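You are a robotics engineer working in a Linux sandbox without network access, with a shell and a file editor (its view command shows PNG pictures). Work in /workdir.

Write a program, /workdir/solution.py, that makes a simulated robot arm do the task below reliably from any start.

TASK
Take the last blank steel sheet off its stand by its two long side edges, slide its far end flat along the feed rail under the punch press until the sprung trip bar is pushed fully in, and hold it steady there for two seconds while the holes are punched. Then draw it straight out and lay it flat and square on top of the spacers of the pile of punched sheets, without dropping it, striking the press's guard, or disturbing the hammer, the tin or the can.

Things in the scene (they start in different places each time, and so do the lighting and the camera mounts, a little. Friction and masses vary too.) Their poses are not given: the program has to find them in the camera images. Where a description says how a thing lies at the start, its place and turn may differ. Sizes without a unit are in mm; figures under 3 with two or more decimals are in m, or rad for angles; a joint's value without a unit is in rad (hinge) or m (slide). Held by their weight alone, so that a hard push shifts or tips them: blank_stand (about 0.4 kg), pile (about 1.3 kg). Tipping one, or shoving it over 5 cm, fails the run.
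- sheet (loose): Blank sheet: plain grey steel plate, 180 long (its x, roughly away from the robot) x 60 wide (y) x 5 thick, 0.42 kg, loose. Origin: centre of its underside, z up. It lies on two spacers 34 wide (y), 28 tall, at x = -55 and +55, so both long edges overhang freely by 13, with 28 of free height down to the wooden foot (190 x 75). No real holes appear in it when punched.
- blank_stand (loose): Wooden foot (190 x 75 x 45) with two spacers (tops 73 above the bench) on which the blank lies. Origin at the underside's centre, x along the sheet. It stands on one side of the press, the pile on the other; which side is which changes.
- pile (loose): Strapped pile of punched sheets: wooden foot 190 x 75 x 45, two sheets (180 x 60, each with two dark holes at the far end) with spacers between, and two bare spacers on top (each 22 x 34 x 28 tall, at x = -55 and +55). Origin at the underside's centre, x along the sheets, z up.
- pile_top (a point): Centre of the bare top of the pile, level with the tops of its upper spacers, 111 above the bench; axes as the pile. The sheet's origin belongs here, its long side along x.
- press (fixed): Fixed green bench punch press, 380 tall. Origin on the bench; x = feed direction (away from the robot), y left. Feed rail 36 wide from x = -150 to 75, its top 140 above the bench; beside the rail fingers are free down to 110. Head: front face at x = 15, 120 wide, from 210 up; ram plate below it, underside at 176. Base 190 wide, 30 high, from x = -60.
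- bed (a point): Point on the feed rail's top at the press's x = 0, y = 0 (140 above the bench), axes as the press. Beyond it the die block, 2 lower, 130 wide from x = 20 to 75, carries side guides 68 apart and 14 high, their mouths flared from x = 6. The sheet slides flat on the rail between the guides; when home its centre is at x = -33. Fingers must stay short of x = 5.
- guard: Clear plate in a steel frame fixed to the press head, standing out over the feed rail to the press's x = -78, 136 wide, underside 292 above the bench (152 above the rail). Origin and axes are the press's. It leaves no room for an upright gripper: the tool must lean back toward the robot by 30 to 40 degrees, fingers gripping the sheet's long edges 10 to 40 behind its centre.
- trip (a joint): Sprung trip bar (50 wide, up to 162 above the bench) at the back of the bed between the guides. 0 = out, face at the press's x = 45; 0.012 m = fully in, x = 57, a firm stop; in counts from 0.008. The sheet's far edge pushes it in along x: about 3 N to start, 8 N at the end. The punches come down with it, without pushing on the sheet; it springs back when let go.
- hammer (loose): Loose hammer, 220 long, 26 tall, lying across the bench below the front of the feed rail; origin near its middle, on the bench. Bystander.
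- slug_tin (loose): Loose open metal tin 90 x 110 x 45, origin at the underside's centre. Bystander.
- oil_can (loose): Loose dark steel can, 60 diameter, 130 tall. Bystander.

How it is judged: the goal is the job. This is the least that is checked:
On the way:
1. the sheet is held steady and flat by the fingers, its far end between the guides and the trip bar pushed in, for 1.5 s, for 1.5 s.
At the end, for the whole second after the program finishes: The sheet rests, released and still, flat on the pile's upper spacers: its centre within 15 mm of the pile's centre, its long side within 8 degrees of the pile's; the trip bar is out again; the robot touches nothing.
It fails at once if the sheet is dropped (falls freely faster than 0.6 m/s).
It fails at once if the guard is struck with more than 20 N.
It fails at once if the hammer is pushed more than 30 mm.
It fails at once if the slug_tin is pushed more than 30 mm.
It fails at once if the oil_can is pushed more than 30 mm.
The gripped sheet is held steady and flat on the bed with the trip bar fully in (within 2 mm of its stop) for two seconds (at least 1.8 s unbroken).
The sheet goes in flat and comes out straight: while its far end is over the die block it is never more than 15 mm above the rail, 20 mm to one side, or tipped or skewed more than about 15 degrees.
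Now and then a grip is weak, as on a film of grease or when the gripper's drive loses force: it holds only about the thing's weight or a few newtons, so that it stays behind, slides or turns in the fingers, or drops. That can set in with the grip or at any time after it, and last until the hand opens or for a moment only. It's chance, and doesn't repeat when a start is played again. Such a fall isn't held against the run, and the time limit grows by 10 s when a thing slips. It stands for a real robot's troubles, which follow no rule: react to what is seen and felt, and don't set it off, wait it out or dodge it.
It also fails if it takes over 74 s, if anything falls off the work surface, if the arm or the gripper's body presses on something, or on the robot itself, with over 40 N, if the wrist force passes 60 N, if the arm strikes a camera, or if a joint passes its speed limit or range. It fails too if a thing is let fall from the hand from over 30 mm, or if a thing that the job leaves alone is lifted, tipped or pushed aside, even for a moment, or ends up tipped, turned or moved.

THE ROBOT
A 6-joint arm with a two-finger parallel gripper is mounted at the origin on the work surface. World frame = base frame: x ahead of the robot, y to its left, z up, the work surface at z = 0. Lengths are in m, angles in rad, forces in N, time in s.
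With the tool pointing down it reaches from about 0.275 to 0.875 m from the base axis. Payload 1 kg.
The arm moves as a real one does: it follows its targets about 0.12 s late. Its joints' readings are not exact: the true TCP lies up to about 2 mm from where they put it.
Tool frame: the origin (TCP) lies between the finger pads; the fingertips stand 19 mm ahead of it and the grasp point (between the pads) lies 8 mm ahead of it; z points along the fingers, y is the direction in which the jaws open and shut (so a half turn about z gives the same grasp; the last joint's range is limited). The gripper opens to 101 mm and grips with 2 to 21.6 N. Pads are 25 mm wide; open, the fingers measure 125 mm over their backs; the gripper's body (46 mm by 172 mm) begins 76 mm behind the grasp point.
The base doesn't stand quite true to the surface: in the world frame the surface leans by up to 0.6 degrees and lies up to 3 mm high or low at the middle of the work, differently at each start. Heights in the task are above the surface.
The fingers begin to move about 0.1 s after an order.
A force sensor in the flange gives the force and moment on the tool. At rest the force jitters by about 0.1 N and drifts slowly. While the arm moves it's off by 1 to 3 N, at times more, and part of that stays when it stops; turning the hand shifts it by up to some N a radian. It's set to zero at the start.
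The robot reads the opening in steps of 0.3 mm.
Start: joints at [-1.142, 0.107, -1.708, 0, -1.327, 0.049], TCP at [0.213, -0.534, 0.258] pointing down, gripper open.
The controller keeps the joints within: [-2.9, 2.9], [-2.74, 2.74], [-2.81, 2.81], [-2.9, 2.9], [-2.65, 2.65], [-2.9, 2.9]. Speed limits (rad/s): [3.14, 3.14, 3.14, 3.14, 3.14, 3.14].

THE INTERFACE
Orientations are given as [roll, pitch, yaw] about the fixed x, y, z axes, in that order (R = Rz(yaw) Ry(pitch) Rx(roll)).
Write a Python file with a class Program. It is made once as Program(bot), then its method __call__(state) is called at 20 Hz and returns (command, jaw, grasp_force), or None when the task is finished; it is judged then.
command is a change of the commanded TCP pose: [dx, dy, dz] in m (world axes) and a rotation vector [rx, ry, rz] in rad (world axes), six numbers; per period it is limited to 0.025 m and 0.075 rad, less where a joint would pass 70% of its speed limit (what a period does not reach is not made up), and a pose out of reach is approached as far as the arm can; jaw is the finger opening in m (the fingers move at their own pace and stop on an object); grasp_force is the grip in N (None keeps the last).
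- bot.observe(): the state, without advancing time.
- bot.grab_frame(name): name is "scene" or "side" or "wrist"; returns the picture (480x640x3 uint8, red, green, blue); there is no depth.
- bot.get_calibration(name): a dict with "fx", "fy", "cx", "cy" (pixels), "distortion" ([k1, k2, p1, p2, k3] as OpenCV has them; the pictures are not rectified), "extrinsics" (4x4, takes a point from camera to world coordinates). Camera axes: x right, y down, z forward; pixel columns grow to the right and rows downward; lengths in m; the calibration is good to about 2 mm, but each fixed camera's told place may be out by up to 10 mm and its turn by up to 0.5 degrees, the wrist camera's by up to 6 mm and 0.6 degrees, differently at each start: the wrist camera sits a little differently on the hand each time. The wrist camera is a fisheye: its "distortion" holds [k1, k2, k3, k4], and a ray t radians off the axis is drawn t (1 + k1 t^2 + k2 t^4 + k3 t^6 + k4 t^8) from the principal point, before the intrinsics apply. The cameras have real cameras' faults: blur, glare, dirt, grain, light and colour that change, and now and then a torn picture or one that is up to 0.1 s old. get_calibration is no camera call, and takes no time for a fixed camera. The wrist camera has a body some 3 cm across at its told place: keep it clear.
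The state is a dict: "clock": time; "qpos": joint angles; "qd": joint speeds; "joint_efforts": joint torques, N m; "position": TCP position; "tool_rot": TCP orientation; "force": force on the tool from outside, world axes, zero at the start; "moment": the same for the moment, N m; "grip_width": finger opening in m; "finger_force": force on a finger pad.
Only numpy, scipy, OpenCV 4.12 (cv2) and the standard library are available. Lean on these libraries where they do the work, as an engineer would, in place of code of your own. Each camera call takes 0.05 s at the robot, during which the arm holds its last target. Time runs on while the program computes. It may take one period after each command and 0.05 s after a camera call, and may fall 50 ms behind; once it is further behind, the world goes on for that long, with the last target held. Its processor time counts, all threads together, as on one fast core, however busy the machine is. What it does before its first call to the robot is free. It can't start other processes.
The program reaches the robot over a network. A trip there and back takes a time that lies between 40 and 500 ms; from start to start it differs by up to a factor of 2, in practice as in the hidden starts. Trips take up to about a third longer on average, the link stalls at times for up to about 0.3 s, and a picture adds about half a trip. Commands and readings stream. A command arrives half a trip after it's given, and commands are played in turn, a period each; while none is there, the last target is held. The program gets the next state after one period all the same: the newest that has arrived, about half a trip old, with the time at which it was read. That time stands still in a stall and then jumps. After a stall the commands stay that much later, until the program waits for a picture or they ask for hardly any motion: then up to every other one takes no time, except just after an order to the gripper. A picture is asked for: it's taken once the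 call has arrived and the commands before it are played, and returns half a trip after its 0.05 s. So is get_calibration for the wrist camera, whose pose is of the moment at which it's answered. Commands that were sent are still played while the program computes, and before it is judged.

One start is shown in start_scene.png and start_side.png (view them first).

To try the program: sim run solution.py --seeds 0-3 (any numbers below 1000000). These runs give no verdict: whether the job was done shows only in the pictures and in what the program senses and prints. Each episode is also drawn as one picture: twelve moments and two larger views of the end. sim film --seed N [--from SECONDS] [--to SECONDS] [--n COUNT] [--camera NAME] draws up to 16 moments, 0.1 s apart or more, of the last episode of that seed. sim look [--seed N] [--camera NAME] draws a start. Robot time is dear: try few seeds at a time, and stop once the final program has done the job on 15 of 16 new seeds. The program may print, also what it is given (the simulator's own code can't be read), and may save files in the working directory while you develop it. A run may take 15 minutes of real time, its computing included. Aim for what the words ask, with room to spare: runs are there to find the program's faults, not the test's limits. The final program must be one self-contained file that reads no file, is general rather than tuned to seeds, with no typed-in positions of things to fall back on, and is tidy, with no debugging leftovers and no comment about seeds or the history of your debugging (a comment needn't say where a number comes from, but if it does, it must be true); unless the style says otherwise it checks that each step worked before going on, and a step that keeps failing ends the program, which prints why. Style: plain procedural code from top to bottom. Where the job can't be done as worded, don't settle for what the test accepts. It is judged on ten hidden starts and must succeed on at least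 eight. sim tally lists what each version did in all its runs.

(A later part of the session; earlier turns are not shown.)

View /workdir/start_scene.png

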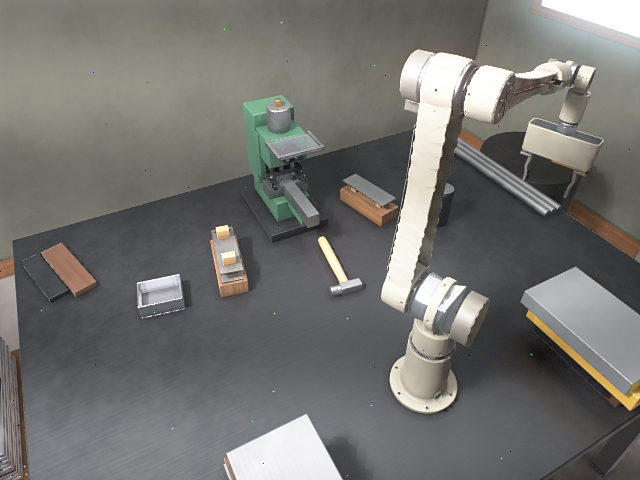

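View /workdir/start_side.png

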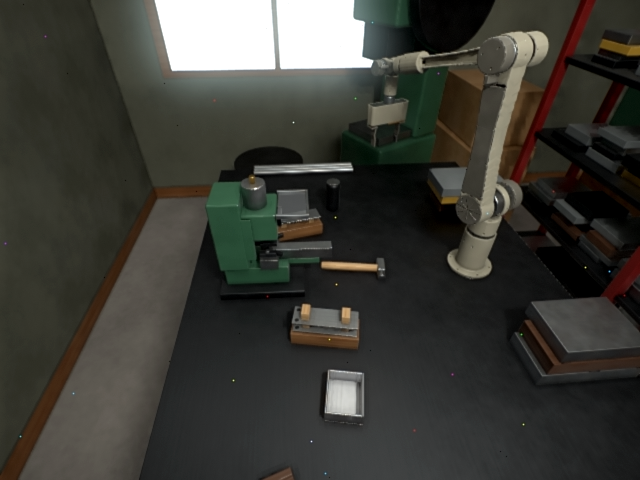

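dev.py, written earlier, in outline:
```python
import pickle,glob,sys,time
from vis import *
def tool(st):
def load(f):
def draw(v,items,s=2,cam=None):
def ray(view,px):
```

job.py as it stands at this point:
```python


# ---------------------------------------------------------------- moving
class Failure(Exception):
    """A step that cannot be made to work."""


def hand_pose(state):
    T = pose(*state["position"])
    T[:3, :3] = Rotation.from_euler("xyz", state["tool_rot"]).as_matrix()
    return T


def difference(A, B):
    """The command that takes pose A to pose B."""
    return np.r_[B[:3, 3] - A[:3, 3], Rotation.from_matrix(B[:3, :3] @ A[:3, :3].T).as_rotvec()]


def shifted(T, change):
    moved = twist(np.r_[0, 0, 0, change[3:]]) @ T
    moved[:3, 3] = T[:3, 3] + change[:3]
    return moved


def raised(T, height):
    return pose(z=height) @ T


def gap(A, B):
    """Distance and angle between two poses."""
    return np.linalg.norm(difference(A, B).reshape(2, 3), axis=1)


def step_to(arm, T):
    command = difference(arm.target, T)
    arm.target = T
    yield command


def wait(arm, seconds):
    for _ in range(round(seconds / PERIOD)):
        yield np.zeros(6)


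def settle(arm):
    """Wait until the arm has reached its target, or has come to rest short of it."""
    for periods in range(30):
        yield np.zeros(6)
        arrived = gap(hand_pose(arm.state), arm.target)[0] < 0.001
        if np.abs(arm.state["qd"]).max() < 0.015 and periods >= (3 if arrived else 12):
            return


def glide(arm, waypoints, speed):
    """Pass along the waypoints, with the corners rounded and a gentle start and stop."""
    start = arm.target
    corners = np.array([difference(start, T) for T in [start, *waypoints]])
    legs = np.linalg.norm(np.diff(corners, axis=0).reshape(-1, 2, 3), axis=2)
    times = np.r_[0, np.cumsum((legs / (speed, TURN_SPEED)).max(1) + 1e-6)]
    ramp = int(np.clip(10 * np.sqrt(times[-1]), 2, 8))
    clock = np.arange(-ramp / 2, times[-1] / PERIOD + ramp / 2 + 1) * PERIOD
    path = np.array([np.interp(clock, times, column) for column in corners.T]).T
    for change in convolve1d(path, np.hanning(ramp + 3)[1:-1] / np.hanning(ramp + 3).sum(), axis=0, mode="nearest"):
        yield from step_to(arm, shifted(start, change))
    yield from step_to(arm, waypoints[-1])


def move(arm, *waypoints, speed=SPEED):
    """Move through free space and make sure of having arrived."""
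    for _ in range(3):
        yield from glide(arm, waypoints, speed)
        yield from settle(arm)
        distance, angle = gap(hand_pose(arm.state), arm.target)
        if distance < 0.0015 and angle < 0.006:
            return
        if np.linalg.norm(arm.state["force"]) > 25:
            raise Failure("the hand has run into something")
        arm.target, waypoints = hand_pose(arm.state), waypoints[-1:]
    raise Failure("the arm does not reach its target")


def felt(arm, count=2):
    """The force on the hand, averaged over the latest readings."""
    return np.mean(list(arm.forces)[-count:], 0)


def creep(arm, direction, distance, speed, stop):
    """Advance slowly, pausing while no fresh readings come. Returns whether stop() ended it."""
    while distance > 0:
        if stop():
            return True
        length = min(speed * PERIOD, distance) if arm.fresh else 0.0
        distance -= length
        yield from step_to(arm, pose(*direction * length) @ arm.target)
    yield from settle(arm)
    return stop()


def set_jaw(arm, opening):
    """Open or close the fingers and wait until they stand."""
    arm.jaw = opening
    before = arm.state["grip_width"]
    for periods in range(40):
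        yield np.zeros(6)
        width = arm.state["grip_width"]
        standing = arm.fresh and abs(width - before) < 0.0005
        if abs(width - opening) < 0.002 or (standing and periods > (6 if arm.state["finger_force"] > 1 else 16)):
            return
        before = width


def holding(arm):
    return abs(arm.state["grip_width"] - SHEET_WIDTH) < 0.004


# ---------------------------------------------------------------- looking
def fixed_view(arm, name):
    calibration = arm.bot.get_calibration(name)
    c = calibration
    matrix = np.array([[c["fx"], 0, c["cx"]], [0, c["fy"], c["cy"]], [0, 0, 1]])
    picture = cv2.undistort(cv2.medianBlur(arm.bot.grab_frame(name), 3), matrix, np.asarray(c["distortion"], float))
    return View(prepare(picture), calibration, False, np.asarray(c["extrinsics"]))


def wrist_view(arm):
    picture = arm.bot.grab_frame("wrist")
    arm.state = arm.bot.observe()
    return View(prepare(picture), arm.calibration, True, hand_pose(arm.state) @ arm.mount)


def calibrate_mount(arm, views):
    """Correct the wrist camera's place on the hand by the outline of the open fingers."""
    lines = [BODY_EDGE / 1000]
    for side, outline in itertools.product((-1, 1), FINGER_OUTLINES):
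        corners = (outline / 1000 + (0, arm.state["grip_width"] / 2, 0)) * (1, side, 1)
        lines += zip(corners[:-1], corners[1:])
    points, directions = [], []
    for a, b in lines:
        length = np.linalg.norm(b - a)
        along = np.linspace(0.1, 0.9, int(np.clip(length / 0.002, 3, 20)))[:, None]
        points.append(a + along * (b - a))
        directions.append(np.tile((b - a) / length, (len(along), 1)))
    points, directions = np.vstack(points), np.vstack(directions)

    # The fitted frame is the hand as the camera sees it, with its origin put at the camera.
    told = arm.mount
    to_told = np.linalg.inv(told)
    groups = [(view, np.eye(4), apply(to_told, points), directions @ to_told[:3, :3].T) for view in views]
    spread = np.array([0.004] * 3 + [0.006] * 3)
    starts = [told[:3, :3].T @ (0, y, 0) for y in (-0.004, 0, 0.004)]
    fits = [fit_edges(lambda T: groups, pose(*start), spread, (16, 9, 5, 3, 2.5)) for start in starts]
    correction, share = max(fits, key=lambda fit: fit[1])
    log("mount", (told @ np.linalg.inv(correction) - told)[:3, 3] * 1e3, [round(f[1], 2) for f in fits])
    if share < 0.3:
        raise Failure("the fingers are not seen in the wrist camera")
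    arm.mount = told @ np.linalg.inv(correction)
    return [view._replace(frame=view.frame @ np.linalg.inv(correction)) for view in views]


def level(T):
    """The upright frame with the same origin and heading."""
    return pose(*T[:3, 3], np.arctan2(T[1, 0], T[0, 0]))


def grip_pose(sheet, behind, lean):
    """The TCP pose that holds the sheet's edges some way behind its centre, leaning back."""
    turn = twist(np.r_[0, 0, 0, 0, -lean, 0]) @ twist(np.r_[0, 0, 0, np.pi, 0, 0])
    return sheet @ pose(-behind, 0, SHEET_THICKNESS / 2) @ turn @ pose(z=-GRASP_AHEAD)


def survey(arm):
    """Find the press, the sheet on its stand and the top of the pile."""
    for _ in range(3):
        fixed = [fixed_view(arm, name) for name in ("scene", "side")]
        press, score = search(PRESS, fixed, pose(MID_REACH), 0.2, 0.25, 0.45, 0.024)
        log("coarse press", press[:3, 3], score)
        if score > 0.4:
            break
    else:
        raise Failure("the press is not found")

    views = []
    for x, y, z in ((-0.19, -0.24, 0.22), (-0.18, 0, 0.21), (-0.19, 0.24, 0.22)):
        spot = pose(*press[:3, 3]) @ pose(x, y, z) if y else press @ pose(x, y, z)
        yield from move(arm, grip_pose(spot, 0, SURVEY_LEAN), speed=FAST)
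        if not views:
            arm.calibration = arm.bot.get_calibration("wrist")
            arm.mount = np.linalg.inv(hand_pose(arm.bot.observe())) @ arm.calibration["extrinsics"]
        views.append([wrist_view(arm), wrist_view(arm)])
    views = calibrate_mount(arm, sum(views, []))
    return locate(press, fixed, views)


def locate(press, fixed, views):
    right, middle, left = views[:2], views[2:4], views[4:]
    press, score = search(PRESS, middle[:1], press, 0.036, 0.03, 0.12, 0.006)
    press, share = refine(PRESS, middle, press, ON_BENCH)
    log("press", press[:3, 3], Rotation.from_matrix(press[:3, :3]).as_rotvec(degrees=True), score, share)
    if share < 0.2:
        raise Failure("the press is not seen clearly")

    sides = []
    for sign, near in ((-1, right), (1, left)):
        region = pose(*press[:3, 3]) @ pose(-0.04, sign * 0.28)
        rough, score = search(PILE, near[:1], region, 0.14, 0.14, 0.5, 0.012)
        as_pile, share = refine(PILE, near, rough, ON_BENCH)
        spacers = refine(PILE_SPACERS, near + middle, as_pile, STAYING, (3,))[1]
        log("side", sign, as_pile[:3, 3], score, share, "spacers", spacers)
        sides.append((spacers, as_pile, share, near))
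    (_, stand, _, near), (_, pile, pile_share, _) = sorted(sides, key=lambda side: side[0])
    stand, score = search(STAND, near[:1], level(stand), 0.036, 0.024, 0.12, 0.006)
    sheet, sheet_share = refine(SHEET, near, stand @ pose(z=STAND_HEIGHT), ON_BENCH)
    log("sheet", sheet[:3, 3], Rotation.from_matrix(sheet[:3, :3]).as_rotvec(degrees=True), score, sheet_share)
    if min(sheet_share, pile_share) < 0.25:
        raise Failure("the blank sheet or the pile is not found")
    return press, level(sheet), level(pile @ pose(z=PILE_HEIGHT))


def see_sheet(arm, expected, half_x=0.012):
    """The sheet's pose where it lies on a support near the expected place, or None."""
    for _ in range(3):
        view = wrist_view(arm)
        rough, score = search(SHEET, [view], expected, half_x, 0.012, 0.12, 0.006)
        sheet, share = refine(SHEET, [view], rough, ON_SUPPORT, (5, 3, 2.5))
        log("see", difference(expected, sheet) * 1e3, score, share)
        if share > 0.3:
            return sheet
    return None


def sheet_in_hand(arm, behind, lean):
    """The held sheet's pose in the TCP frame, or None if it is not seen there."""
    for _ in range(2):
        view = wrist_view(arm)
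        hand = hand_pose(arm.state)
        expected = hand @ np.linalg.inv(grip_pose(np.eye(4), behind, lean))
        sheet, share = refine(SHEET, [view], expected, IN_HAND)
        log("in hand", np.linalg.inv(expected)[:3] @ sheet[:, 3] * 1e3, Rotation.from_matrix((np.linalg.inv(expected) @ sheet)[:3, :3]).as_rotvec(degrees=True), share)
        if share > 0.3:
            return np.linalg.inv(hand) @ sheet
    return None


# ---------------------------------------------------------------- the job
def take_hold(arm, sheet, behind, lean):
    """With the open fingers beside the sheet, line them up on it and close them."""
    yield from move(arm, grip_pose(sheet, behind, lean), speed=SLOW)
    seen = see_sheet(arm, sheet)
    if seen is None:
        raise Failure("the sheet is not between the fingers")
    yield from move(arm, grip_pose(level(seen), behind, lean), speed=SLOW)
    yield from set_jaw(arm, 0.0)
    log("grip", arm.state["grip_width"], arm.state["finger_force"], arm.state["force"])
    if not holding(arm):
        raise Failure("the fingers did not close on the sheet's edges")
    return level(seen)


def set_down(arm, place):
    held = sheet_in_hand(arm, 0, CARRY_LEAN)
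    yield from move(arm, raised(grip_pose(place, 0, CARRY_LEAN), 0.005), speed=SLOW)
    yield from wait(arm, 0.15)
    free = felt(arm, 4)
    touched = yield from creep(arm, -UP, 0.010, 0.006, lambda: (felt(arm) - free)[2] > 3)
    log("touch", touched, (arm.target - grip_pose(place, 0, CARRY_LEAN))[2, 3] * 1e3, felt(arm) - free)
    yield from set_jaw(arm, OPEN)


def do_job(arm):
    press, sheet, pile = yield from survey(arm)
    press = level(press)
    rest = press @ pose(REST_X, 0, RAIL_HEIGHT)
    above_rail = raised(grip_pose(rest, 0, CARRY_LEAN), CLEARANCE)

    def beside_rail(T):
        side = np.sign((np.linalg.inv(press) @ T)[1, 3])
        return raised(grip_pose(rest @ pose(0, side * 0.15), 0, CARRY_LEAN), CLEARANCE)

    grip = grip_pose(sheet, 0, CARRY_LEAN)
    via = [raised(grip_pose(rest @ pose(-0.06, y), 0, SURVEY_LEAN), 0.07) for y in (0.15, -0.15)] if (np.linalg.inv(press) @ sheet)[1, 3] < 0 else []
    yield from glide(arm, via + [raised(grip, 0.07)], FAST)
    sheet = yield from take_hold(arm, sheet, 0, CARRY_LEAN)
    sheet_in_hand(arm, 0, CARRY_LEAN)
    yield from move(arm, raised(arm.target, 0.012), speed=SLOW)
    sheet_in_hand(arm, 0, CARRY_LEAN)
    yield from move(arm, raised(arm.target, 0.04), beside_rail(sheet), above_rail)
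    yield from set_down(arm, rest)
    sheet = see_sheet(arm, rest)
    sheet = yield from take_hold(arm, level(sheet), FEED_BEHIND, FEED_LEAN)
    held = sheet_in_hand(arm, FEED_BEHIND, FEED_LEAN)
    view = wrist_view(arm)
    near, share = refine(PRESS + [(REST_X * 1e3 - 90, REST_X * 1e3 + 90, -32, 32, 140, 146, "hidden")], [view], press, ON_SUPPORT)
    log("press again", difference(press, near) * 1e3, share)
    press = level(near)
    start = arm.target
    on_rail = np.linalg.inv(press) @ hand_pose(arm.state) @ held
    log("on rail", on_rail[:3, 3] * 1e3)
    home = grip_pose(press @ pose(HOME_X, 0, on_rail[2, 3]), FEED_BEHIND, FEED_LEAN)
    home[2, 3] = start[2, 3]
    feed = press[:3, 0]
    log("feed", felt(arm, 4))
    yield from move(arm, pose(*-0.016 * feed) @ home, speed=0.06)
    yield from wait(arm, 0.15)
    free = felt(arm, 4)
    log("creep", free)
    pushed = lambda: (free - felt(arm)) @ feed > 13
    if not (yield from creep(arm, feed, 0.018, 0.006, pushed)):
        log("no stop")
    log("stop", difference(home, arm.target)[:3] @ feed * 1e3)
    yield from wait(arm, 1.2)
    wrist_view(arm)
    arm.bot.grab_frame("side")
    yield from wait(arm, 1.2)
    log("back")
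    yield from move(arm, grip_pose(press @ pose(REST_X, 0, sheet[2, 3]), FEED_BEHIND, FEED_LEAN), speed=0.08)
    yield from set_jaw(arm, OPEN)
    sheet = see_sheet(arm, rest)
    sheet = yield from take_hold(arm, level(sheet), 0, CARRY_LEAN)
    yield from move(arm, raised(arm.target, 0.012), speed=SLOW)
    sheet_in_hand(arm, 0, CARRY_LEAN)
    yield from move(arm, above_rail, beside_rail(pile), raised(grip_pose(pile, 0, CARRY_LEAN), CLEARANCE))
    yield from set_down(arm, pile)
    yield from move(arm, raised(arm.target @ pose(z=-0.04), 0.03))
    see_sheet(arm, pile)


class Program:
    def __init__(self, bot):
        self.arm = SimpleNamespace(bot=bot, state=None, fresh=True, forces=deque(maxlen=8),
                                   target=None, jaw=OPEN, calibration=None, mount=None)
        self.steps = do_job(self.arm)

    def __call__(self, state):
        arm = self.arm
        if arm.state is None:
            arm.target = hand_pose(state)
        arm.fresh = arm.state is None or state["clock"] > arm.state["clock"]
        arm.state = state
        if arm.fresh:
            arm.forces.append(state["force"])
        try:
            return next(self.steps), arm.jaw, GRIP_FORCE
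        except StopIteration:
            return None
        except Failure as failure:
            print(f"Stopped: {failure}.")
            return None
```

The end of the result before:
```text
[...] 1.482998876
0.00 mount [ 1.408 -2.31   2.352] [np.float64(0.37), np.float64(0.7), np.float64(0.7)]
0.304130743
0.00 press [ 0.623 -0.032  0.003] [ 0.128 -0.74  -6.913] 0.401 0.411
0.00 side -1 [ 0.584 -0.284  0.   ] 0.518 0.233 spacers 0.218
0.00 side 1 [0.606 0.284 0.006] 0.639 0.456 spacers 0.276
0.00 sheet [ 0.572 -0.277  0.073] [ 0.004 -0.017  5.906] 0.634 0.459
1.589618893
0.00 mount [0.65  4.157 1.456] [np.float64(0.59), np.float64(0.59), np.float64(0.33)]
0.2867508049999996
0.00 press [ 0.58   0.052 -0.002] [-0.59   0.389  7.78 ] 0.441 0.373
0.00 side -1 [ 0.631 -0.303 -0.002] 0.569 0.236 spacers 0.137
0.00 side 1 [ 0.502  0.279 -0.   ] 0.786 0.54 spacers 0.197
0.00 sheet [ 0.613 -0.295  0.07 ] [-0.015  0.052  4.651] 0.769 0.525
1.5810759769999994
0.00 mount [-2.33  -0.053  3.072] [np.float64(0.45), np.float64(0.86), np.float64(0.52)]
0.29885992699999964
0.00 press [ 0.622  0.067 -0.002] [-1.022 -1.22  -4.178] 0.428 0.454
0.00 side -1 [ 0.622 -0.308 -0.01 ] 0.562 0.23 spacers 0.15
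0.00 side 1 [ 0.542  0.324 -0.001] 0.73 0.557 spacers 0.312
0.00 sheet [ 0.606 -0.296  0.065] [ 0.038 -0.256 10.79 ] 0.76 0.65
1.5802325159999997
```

```bash
cd /workdir; python3 - <<'E'
s=open('job.py').read()
s=s.replace('''        spacers = refine(PILE_SPACERS, near + middle, as_pile, STAYING, (3,))[1]
''','').replace(', share, "spacers", spacers)',', share)').replace("sides.append((spacers,","sides.append((score + share,")
open('job.py','w').write(s)
E
cat vis.py job.py rec.py > try.py; sim run try.py --seeds 3
```

```text
seed 3: ran (38.07 s, 0.61 s of it while the program computed)
  peaks (forces smoothed over 0.04 s; joint_speed as a share of its limit): {'wrist_N': 12.27, 'joint_speed': 0.69}
  printed:
    0.00 coarse press [0.618 0.074 0.   ] 0.651
    6.95 mount [-2.268 -0.145  3.239] [np.float64(0.43), np.float64(0.86), np.float64(0.5)]
    6.95 press [ 0.633  0.068 -0.001] [-0.562 -0.389 -3.933] 0.444 0.537
    6.95 side -1 [ 0.611 -0.31  -0.004] 0.57 0.249
    6.95 side 1 [ 0.542  0.325 -0.001] 0.768 0.601
    6.95 sheet [ 0.602 -0.294  0.072] [-0.241  0.023 10.544] 0.787 0.672
    11.68 see [14.978  1.564 -2.37   1.301 -3.331  6.877] 0.677 0.701
    13.14 grip 0.06 21.599 [-2.143  0.332 -0.73 ]
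    13.14 in hand [ 0.021 -0.284 -0.668] [ 0.002 -1.485  0.239] 0.705
    14.40 in hand [ 0.02  -0.253 -0.539] [ 0.001 -1.673  0.262] 0.67
    17.55 in hand [ 0.022 -0.234 -0.637] [ 0.002 -1.739  0.171] 0.625
    21.07 touch True -5.0 [-1.861 -0.292  8.768]
    21.62 see [11.679 -0.452 -1.43   0.15  -2.329 -3.011] 0.657 0.479
    23.12 see [ 2.534  0.452 -0.152 -0.312 -4.724  2.573] 0.794 0.65
    24.28 grip 0.06 21.599 [-0.843  0.287 -0.82 ]
    24.28 in hand [ 2.917 -0.121 -0.224] [-0.009 -1.695  0.237] 0.65
    24.28 press again [-1.178  0.939 -1.004 -7.451 -2.004 -1.277] 0.456
    24.28 on rail [-97.208  -0.405 139.417]
    24.28 feed [-0.943  0.223 -0.802]
    26.28 creep [-2.157  0.555  1.276]
    29.93 no stop
    29.93 stop 2.0
    32.64 back
    Stopped: the arm does not reach its target.
    saved data/r_179922377658.pkl
seed 3 drawn, picture: /workdir/pics/film_8_3.png
1 run
```

```bash
cd /workdir; cat > show.py <<'E'
from dev import *
f=sys.argv[1] if len(sys.argv)>1 and sys.argv[1]!='-' else sorted(glob.glob('data/r_*'))[-1]
D=pickle.load(open(f,'rb'))
idx=eval(sys.argv[2]) if len(sys.argv)>2 else range(8,min(len(D['views']),20))
I=[D['views'][i]['im'].copy() for i in idx]
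for im,i in zip(I,idx): cv2.putText(im,'%d t=%.1f'%(i,D['views'][i]['st']['clock']),(5,20),0,.7,(255,255,0),2)
while len(I)%3: I.append(I[0]*0)
cv2.imwrite('m.png',np.vstack([np.hstack(I[i:i+3]) for i in range(0,len(I),3)])[...,::-1])
E
cat > trace.py <<'E'
from dev import *
np.set_printoptions(precision=2)
f=sys.argv[1] if sys.argv[1]!='-' else sorted(glob.glob('data/r_*'))[-1]
D=pickle.load(open(f,'rb'));a,b=map(float,sys.argv[2:4])
for st,T,j in D['log'][::int(sys.argv[4])]:
    if a<=st['clock']<=b: print('%.2f'%st['clock'],T[:3,3]*1e3,(st['position']-T[:3,3])*1e3,'rot',np.degrees(Rotation.from_matrix(tool(st)[:3,:3]@T[:3,:3].T).as_rotvec()),'F',st['force'],'M',st['moment'],'%.1f %.1f'%(st['grip_width']*1e3,st['finger_force']),'qd %.3f'%abs(st['qd']).max())
E
python3 show.py; python3 trace.py - 17.5 21.7 3;python3 trace.py - 24.2 38 4
```

View /workdir/m.png

```text
17.50 [514.27  75.79 178.65] [-0.77 -0.54  0.51] rot [-0.1  -0.01 -0.09] F [-1.43  0.36 -4.07] M [0.06 0.56 0.01] 59.7 21.6 qd 0.011
17.82 [514.27  75.79 176.25] [-0.63 -0.55  2.55] rot [-0.14  0.01 -0.07] F [-1.32  0.53 -3.89] M [ 0.06  0.56 -0.01] 59.7 21.6 qd 0.002
17.97 [514.27  75.79 165.15] [-0.38 -0.37 13.56] rot [-0.13 -0.03 -0.05] F [-1.31  0.05 -3.76] M [ 0.04  0.58 -0.01] 59.7 21.6 qd 0.032
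18.12 [514.27  75.79 155.04] [ 1.75  0.37 20.29] rot [-0.06 -0.36 -0.  ] F [-1.31 -0.02 -2.94] M [0.05 0.48 0.01] 59.7 21.6 qd 0.155
18.27 [514.27  75.79 153.65] [-1.08 -0.38  6.29] rot [-0.17  0.13 -0.05] F [-0.89  0.96 -4.96] M [ 0.05  0.6  -0.01] 59.7 21.6 qd 0.141
18.42 [514.27  75.79 153.65] [-1.86 -0.53 -0.97] rot [-0.21  0.23 -0.03] F [-1.74  0.07 -4.58] M [ 0.04  0.61 -0.01] 59.7 21.6 qd 0.054
18.57 [514.27  75.79 153.65] [-0.18  0.03  0.54] rot [-0.14 -0.08  0.02] F [-0.6   0.31 -3.7 ] M [0.06 0.52 0.01] 59.7 21.6 qd 0.011
18.72 [514.27  75.79 153.35] [-0.89 -0.25  0.03] rot [-0.17  0.04 -0.01] F [-1.45  0.29 -4.47] M [ 0.05  0.59 -0.  ] 59.7 21.6 qd 0.020
18.87 [514.27  75.79 152.45] [-0.8  -0.22  1.09] rot [-0.16  0.03 -0.01] F [-1.52  0.29 -4.14] M [0.04 0.58 0.  ] 59.7 21.6 qd 0.015
19.02 [514.27  75.79 151.55] [-0.08  0.07  2.55] rot [-0.11 -0.11 -0.01] F [-1.33  0.62 -4.05] M [0.05 0.55 0.01] 59.7 21.6 qd 0.031
19.17 [514.27  75.79 150.65] [-0.32 -0.16  2.36] rot [-0.12 -0.05 -0.04] F [-1.18 -0.03 -4.52] M [ 0.05  0.6  -0.  ] 59.7 21.6 qd 0.015
19.32 [514.27  75.79 149.75] [-0.2  -0.18  2.26] rot [-0.13 -0.07 -0.03] F [-1.13 -0.02 -3.82] M [0.03 0.55 0.  ] 59.7 21.6 qd 0.017
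19.47 [514.27  75.79 148.85] [-0.46 -0.3   1.9 ] rot [-0.14 -0.02 -0.04] F [-1.21  0.39 -4.1 ] M [0.05 0.57 0.  ] 59.7 21.6 qd 0.012
19.62 [514.27  75.79 147.95] [-0.58 -0.34  1.69] rot [-0.14 -0.01 -0.03] F [-1.29  0.19 -3.99] M [ 0.04  0.56 -0.01] 59.7 21.6 qd 0.016
19.77 [514.27  75.79 147.05] [-0.55 -0.33  1.73] rot [-0.14 -0.01 -0.03] F [-0.95  0.1  -3.86] M [ 0.04  0.57 -0.  ] 59.7 21.6 qd 0.016
19.92 [514.27  75.79 146.15] [-0.61 -0.35  1.65] rot [-0.15 -0.   -0.03] F [-1.31  0.22 -3.85] M [0.05 0.56 0.  ] 59.7 21.6 qd 0.013
20.07 [514.27  75.79 145.25] [-0.59 -0.34  1.68] rot [-0.14 -0.   -0.03] F [-1.38  0.59 -4.09] M [0.05 0.56 0.  ] 59.7 21.6 qd 0.012
20.22 [514.27  75.79 144.35] [-0.02 -0.18  2.44] rot [-0.12 -0.1  -0.03] F [-1.66  0.28 -3.09] M [0.06 0.53 0.  ] 59.7 21.6 qd 0.017
20.37 [514.27  75.79 143.65] [ 0.61 -0.02  3.13] rot [-0.1  -0.2  -0.02] F [-1.94  0.04 -1.57] M [0.05 0.48 0.  ] 59.7 21.6 qd 0.014
20.52 [514.27  75.79 143.65] [1.25 0.15 3.11] rot [-0.08 -0.3  -0.01] F [-2.28  0.11 -0.06] M [0.07 0.41 0.  ] 59.7 21.6 qd 0.013
20.67 [514.27  75.79 143.65] [1.49 0.21 3.1 ] rot [-0.07 -0.34 -0.  ] F [-2.54 -0.18  1.42] M [ 0.05  0.33 -0.01] 59.7 21.6 qd 0.004
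20.82 [514.27  75.79 143.65] [1.58 0.23 3.09] rot [-0.08 -0.37  0.01] F [-2.59  0.29  3.16] M [ 0.06  0.27 -0.02] 59.7 21.6 qd 0.003
20.97 [514.27  75.79 143.65] [1.58 0.23 3.08] rot [-0.08 -0.36  0.01] F [-2.85  0.23  4.09] M [ 0.06  0.18 -0.01] 59.7 21.6 qd 0.003
21.12 [514.27  75.79 143.65] [1.58 0.23 3.08] rot [-0.08 -0.36  0.01] F [-2.92 -0.14  5.18] M [ 0.05  0.12 -0.02] 59.7 21.6 qd 0.002
21.27 [514.27  75.79 143.65] [1.41 0.26 2.78] rot [-0.11 -0.33  0.08] F [-0.63  1.08  0.37] M [0.04 0.2  0.02] 60.6 0.0 qd 0.032
21.42 [514.27  75.79 143.65] [-4.25 -1.41 -4.63] rot [-0.29  0.56 -0.05] F [-1.38  0.24 -1.04] M [ 0.02  0.35 -0.01] 78.6 0.0 qd 0.030
21.57 [514.27  75.79 143.65] [-3.43 -1.12 -3.74] rot [-0.26  0.43 -0.03] F [-1.34  0.3  -0.28] M [0.04 0.3  0.  ] 97.8 0.0 qd 0.026
24.23 [488.12  78.58 146.11] [-0.54 -0.15  0.21] rot [-0.11 -0.02 -0.04] F [-0.13 -0.34 -0.93] M [0.16 0.44 0.1 ] 59.7 22.2 qd 0.127
24.73 [489.1   78.51 146.11] [-1.54 -0.11  0.2 ] rot [-0.1  -0.01 -0.06] F [-1.2   0.72 -0.76] M [0.11 0.44 0.04] 59.7 21.6 qd 0.003
24.93 [497.16  77.95 146.11] [-9.15  0.25  0.2 ] rot [-0.1  -0.   -0.08] F [-2.09  0.62 -0.28] M [0.09 0.49 0.04] 59.7 21.6 qd 0.042
25.13 [509.07  77.13 146.11] [-14.11   0.54   0.27] rot [-0.1  -0.01 -0.09] F [-2.07  0.72 -0.43] M [ 0.08  0.49 -0.  ] 59.7 21.6 qd 0.167
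25.33 [521.04  76.3  146.11] [-14.15   0.65   0.38] rot [-0.11 -0.02 -0.07] F [-2.02 -0.05  0.8 ] M [0.09 0.45 0.  ] 59.7 21.6 qd 0.187
25.53 [532.6   75.5  146.11] [-14.13   0.72   0.49] rot [-0.12 -0.03 -0.06] F [-1.95  0.03  0.19] M [0.11 0.43 0.01] 59.7 21.6 qd 0.173
25.73 [538.3   75.11 146.11] [-8.07  0.36  0.6 ] rot [-0.12 -0.04 -0.05] F [-2.68  0.44  0.89] M [0.1  0.38 0.01] 59.7 21.6 qd 0.154
25.93 [538.58  75.09 146.11] [-1.15 -0.14  0.67] rot [-0.12 -0.05 -0.05] F [-1.87  0.16  1.33] M [0.12 0.35 0.01] 59.7 21.6 qd 0.040
26.13 [538.58  75.09 146.11] [-0.38 -0.2   0.68] rot [-0.13 -0.06 -0.05] F [-2.27  0.56  1.41] M [0.1  0.33 0.02] 59.7 21.6 qd 0.007
26.33 [539.18  75.05 146.11] [-0.97 -0.16  0.68] rot [-0.12 -0.05 -0.05] F [-2.26  0.2   1.29] M [ 0.11  0.32 -0.  ] 59.7 21.6 qd 0.003
26.53 [540.38  74.97 146.11] [-1.79 -0.09  0.68] rot [-0.13 -0.06 -0.04] F [-2.29  0.58  1.77] M [0.12 0.3  0.01] 59.7 21.6 qd 0.016
26.73 [541.57  74.88 146.11] [-1.75 -0.09  0.69] rot [-0.12 -0.06 -0.04] F [-2.57  0.23  2.16] M [0.1  0.26 0.01] 59.7 21.6 qd 0.014
26.93 [542.77  74.8  146.11] [-1.72 -0.09  0.7 ] rot [-0.12 -0.06 -0.05] F [-2.39  0.2   2.44] M [0.11 0.24 0.01] 59.7 21.6 qd 0.017
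27.13 [543.97  74.71 146.11] [-1.71 -0.1   0.71] rot [-0.12 -0.06 -0.05] F [-2.85  0.1   2.99] M [0.11 0.21 0.01] 59.7 21.6 qd 0.016
27.33 [545.16  74.63 146.11] [-1.71 -0.1   0.72] rot [-0.12 -0.06 -0.05] F [-2.74  0.2   3.01] M [0.1  0.17 0.01] 59.7 21.6 qd 0.015
27.53 [546.36  74.55 146.11] [-1.7  -0.1   0.73] rot [-0.12 -0.06 -0.05] F [-3.11  0.15  3.51] M [ 0.1   0.15 -0.  ] 59.7 21.6 qd 0.015
27.73 [547.56  74.46 146.11] [-1.69 -0.1   0.74] rot [-0.12 -0.06 -0.05] F [-2.78 -0.08  3.91] M [0.1  0.11 0.01] 59.7 21.6 qd 0.015
27.93 [548.76  74.38 146.11] [-1.69 -0.09  0.75] rot [-0.12 -0.06 -0.05] F [-2.61 -0.09  4.14] M [ 0.09  0.09 -0.  ] 59.7 21.6 qd 0.015
28.13 [549.95  74.3  146.11] [-1.67 -0.08  0.76] rot [-0.12 -0.06 -0.05] F [-2.99  0.27  4.18] M [0.08 0.07 0.01] 59.7 21.6 qd 0.019
28.33 [551.15  74.21 146.11] [-1.65 -0.08  0.77] rot [-0.12 -0.06 -0.04] F [-3.    0.1   4.55] M [0.09 0.07 0.  ] 59.7 21.6 qd 0.020
28.53 [552.35  74.13 146.11] [-1.64 -0.07  0.78] rot [-0.12 -0.06 -0.04] F [-2.85  0.29  4.33] M [ 0.09  0.07 -0.  ] 59.7 21.6 qd 0.014
28.73 [553.54  74.04 146.11] [-1.62 -0.06  0.8 ] rot [-0.12 -0.07 -0.04] F [-2.58  0.24  4.58] M [0.09 0.06 0.  ] 59.7 21.6 qd 0.017
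28.93 [554.74  73.96 146.11] [-1.61 -0.06  0.81] rot [-0.12 -0.07 -0.04] F [-2.94  0.29  4.18] M [0.08 0.06 0.01] 59.7 21.6 qd 0.016
29.13 [555.94  73.88 146.11] [-1.59 -0.05  0.82] rot [-0.12 -0.07 -0.04] F [-3.03  0.53  4.62] M [0.09 0.05 0.  ] 59.7 21.6 qd 0.017
29.33 [556.54  73.83 146.11] [-0.97 -0.09  0.83] rot [-0.12 -0.07 -0.04] F [-3.    0.03  4.89] M [0.08 0.06 0.01] 59.7 21.6 qd 0.015
29.53 [556.54  73.83 146.11] [-0.58 -0.12  0.83] rot [-0.14 -0.04 -0.05] F [-6.17  0.63  6.68] M [0.16 0.25 0.06] 59.7 21.6 qd 0.004
29.73 [556.54  73.83 146.11] [-0.58 -0.12  0.83] rot [-0.14 -0.04 -0.05] F [-6.19  0.72  6.97] M [0.15 0.25 0.06] 59.7 21.6 qd 0.002
29.93 [556.54  73.83 146.11] [-0.58 -0.12  0.83] rot [-0.14 -0.04 -0.05] F [-5.76  0.73  6.71] M [0.16 0.24 0.06] 59.7 21.6 qd 0.004
30.13 [556.54  73.83 146.11] [-0.58 -0.12  0.83] rot [-0.14 -0.04 -0.05] F [-6.01  0.53  6.43] M [0.15 0.26 0.06] 59.7 21.6 qd 0.002
30.33 [556.54  73.83 146.11] [-0.58 -0.12  0.83] rot [-0.14 -0.04 -0.05] F [-6.24  0.52  6.6 ] M [0.15 0.24 0.05] 59.7 21.6 qd 0.004
30.53 [556.54  73.83 146.11] [-0.58 -0.12  0.83] rot [-0.14 -0.04 -0.05] F [-6.07  0.48  6.81] M [0.15 0.25 0.06] 59.7 21.6 qd 0.005
30.73 [556.54  73.83 146.11] [-0.58 -0.12  0.83] rot [-0.14 -0.04 -0.05] F [-5.86  0.54  6.77] M [0.16 0.25 0.06] 59.7 21.6 qd 0.003
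30.93 [556.54  73.83 146.11] [-0.58 -0.12  0.83] rot [-0.14 -0.04 -0.05] F [-6.11  0.66  6.81] M [0.15 0.24 0.05] 59.7 21.6 qd 0.002
31.13 [556.54  73.83 146.11] [-0.58 -0.12  0.83] rot [-0.14 -0.04 -0.05] F [-5.93  0.56  6.99] M [0.15 0.25 0.05] 59.7 21.6 qd 0.002
31.64 [556.54  73.83 146.11] [-0.58 -0.12  0.83] rot [-0.14 -0.04 -0.05] F [-5.88  0.62  6.73] M [0.15 0.25 0.05] 59.7 21.6 qd 0.004
31.84 [556.54  73.83 146.11] [-0.58 -0.12  0.83] rot [-0.14 -0.04 -0.05] F [-5.84  0.82  6.84] M [0.16 0.25 0.05] 59.7 21.6 qd 0.004
32.04 [556.54  73.83 146.11] [-0.58 -0.12  0.83] rot [-0.14 -0.04 -0.05] F [-6.2   0.49  6.91] M [0.16 0.24 0.06] 59.7 21.6 qd 0.002
32.24 [556.54  73.83 146.11] [-0.58 -0.12  0.83] rot [-0.14 -0.04 -0.05] F [-5.63  0.45  6.78] M [0.16 0.25 0.05] 59.7 21.6 qd 0.003
32.44 [556.54  73.83 146.11] [-0.58 -0.12  0.83] rot [-0.14 -0.04 -0.05] F [-6.38  0.64  7.03] M [0.16 0.25 0.06] 59.7 21.6 qd 0.002
32.64 [556.54  73.83 146.11] [-0.58 -0.12  0.83] rot [-0.14 -0.04 -0.05] F [-5.74  0.63  6.8 ] M [0.15 0.25 0.06] 59.7 21.6 qd 0.001
32.84 [553.64  74.04 146.04] [ 2.32 -0.32  0.89] rot [-0.14 -0.04 -0.05] F [-5.94  0.78  6.74] M [0.15 0.25 0.05] 59.7 21.6 qd 0.002
33.04 [540.58  74.95 145.74] [14.76 -1.25  1.21] rot [-0.11 -0.09 -0.02] F [0.42 0.27 2.34] M [ 0.03 -0.07 -0.  ] 59.7 21.6 qd 0.062
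33.24 [524.62  76.07 145.36] [19.37 -1.9   1.48] rot [-0.11 -0.09 -0.09] F [0.4  0.4  3.23] M [ 0.02 -0.12  0.  ] 59.7 21.6 qd 0.217
33.44 [508.67  77.19 144.98] [19.06 -1.59  1.69] rot [-0.11 -0.11 -0.04] F [ 0.55 -0.13  2.69] M [ 0.01 -0.16 -0.01] 59.7 21.6 qd 0.231
33.64 [492.71  78.3  144.6 ] [19.07 -1.37  1.91] rot [-0.11 -0.14 -0.02] F [0.5  1.05 3.86] M [ 0.01 -0.23 -0.  ] 59.7 21.6 qd 0.235
33.84 [478.05  79.33 144.26] [17.96 -1.18  2.1 ] rot [-0.11 -0.17 -0.  ] F [0.73 1.16 4.52] M [ 0.  -0.3 -0. ] 59.7 21.6 qd 0.246
34.04 [472.82  79.69 144.13] [ 8.14 -0.41  2.08] rot [-0.11 -0.19  0.02] F [ 0.47 -0.49  5.13] M [-0.01 -0.35 -0.02] 59.7 21.6 qd 0.210
34.24 [472.74  79.7  144.13] [0.77 0.16 2.  ] rot [-0.11 -0.22  0.04] F [0.36 0.2  4.64] M [-0.02 -0.34 -0.  ] 59.7 21.6 qd 0.040
34.44 [472.74  79.7  144.13] [0.17 0.2  2.  ] rot [-0.11 -0.21  0.04] F [0.42 0.22 4.95] M [-0.01 -0.36  0.01] 59.7 21.6 qd 0.003
34.64 [472.74  79.7  144.13] [0.17 0.2  2.  ] rot [-0.11 -0.21  0.04] F [0.66 0.15 4.79] M [-0.01 -0.35  0.01] 59.7 21.6 qd 0.002
34.84 [472.74  79.7  144.13] [0.17 0.2  2.  ] rot [-0.11 -0.21  0.04] F [0.94 0.12 4.95] M [ 0.   -0.36  0.01] 59.7 21.6 qd 0.003
35.04 [472.74  79.7  144.13] [0.17 0.2  2.  ] rot [-0.11 -0.21  0.04] F [0.67 0.39 4.58] M [-0.01 -0.35  0.  ] 59.7 21.6 qd 0.002
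35.24 [472.74  79.7  144.13] [0.28 0.22 1.98] rot [-0.09 -0.16  0.03] F [-3.17 -0.12  8.71] M [-0.14 -0.33 -0.09] 59.7 21.6 qd 0.020
35.44 [472.74  79.7  144.13] [0.44 0.25 1.99] rot [-0.08 -0.16  0.05] F [-3.39 -0.26  9.41] M [-0.2  -0.41 -0.1 ] 59.7 21.6 qd 0.003
35.64 [472.74  79.7  144.13] [0.44 0.26 1.98] rot [-0.08 -0.16  0.05] F [-3.18 -0.12  9.35] M [-0.2  -0.4  -0.12] 59.7 21.6 qd 0.003
35.84 [473.07  79.89 145.62] [0.11 0.06 0.5 ] rot [-0.02 -0.04  0.01] F [-3.39 -0.41  9.67] M [-0.21 -0.4  -0.12] 59.7 21.6 qd 0.003
36.04 [472.74  79.7  144.13] [0.5  0.27 1.98] rot [-0.08 -0.16  0.07] F [-3.61 -0.42 10.26] M [-0.23 -0.41 -0.13] 59.7 21.6 qd 0.016
36.24 [472.74  79.7  144.13] [1.24 0.5  1.98] rot [-0.05 -0.2   0.15] F [-3.62 -0.32 11.13] M [-0.28 -0.53 -0.12] 59.7 21.6 qd 0.002
36.44 [472.74  79.7  144.13] [1.25 0.5  1.98] rot [-0.05 -0.2   0.15] F [-4.1  -0.66 11.41] M [-0.29 -0.53 -0.13] 59.7 21.6 qd 0.003
36.64 [472.74  79.7  144.13] [1.25 0.5  1.98] rot [-0.05 -0.2   0.15] F [-4.17 -0.44 11.69] M [-0.3  -0.53 -0.13] 59.7 21.6 qd 0.002
```

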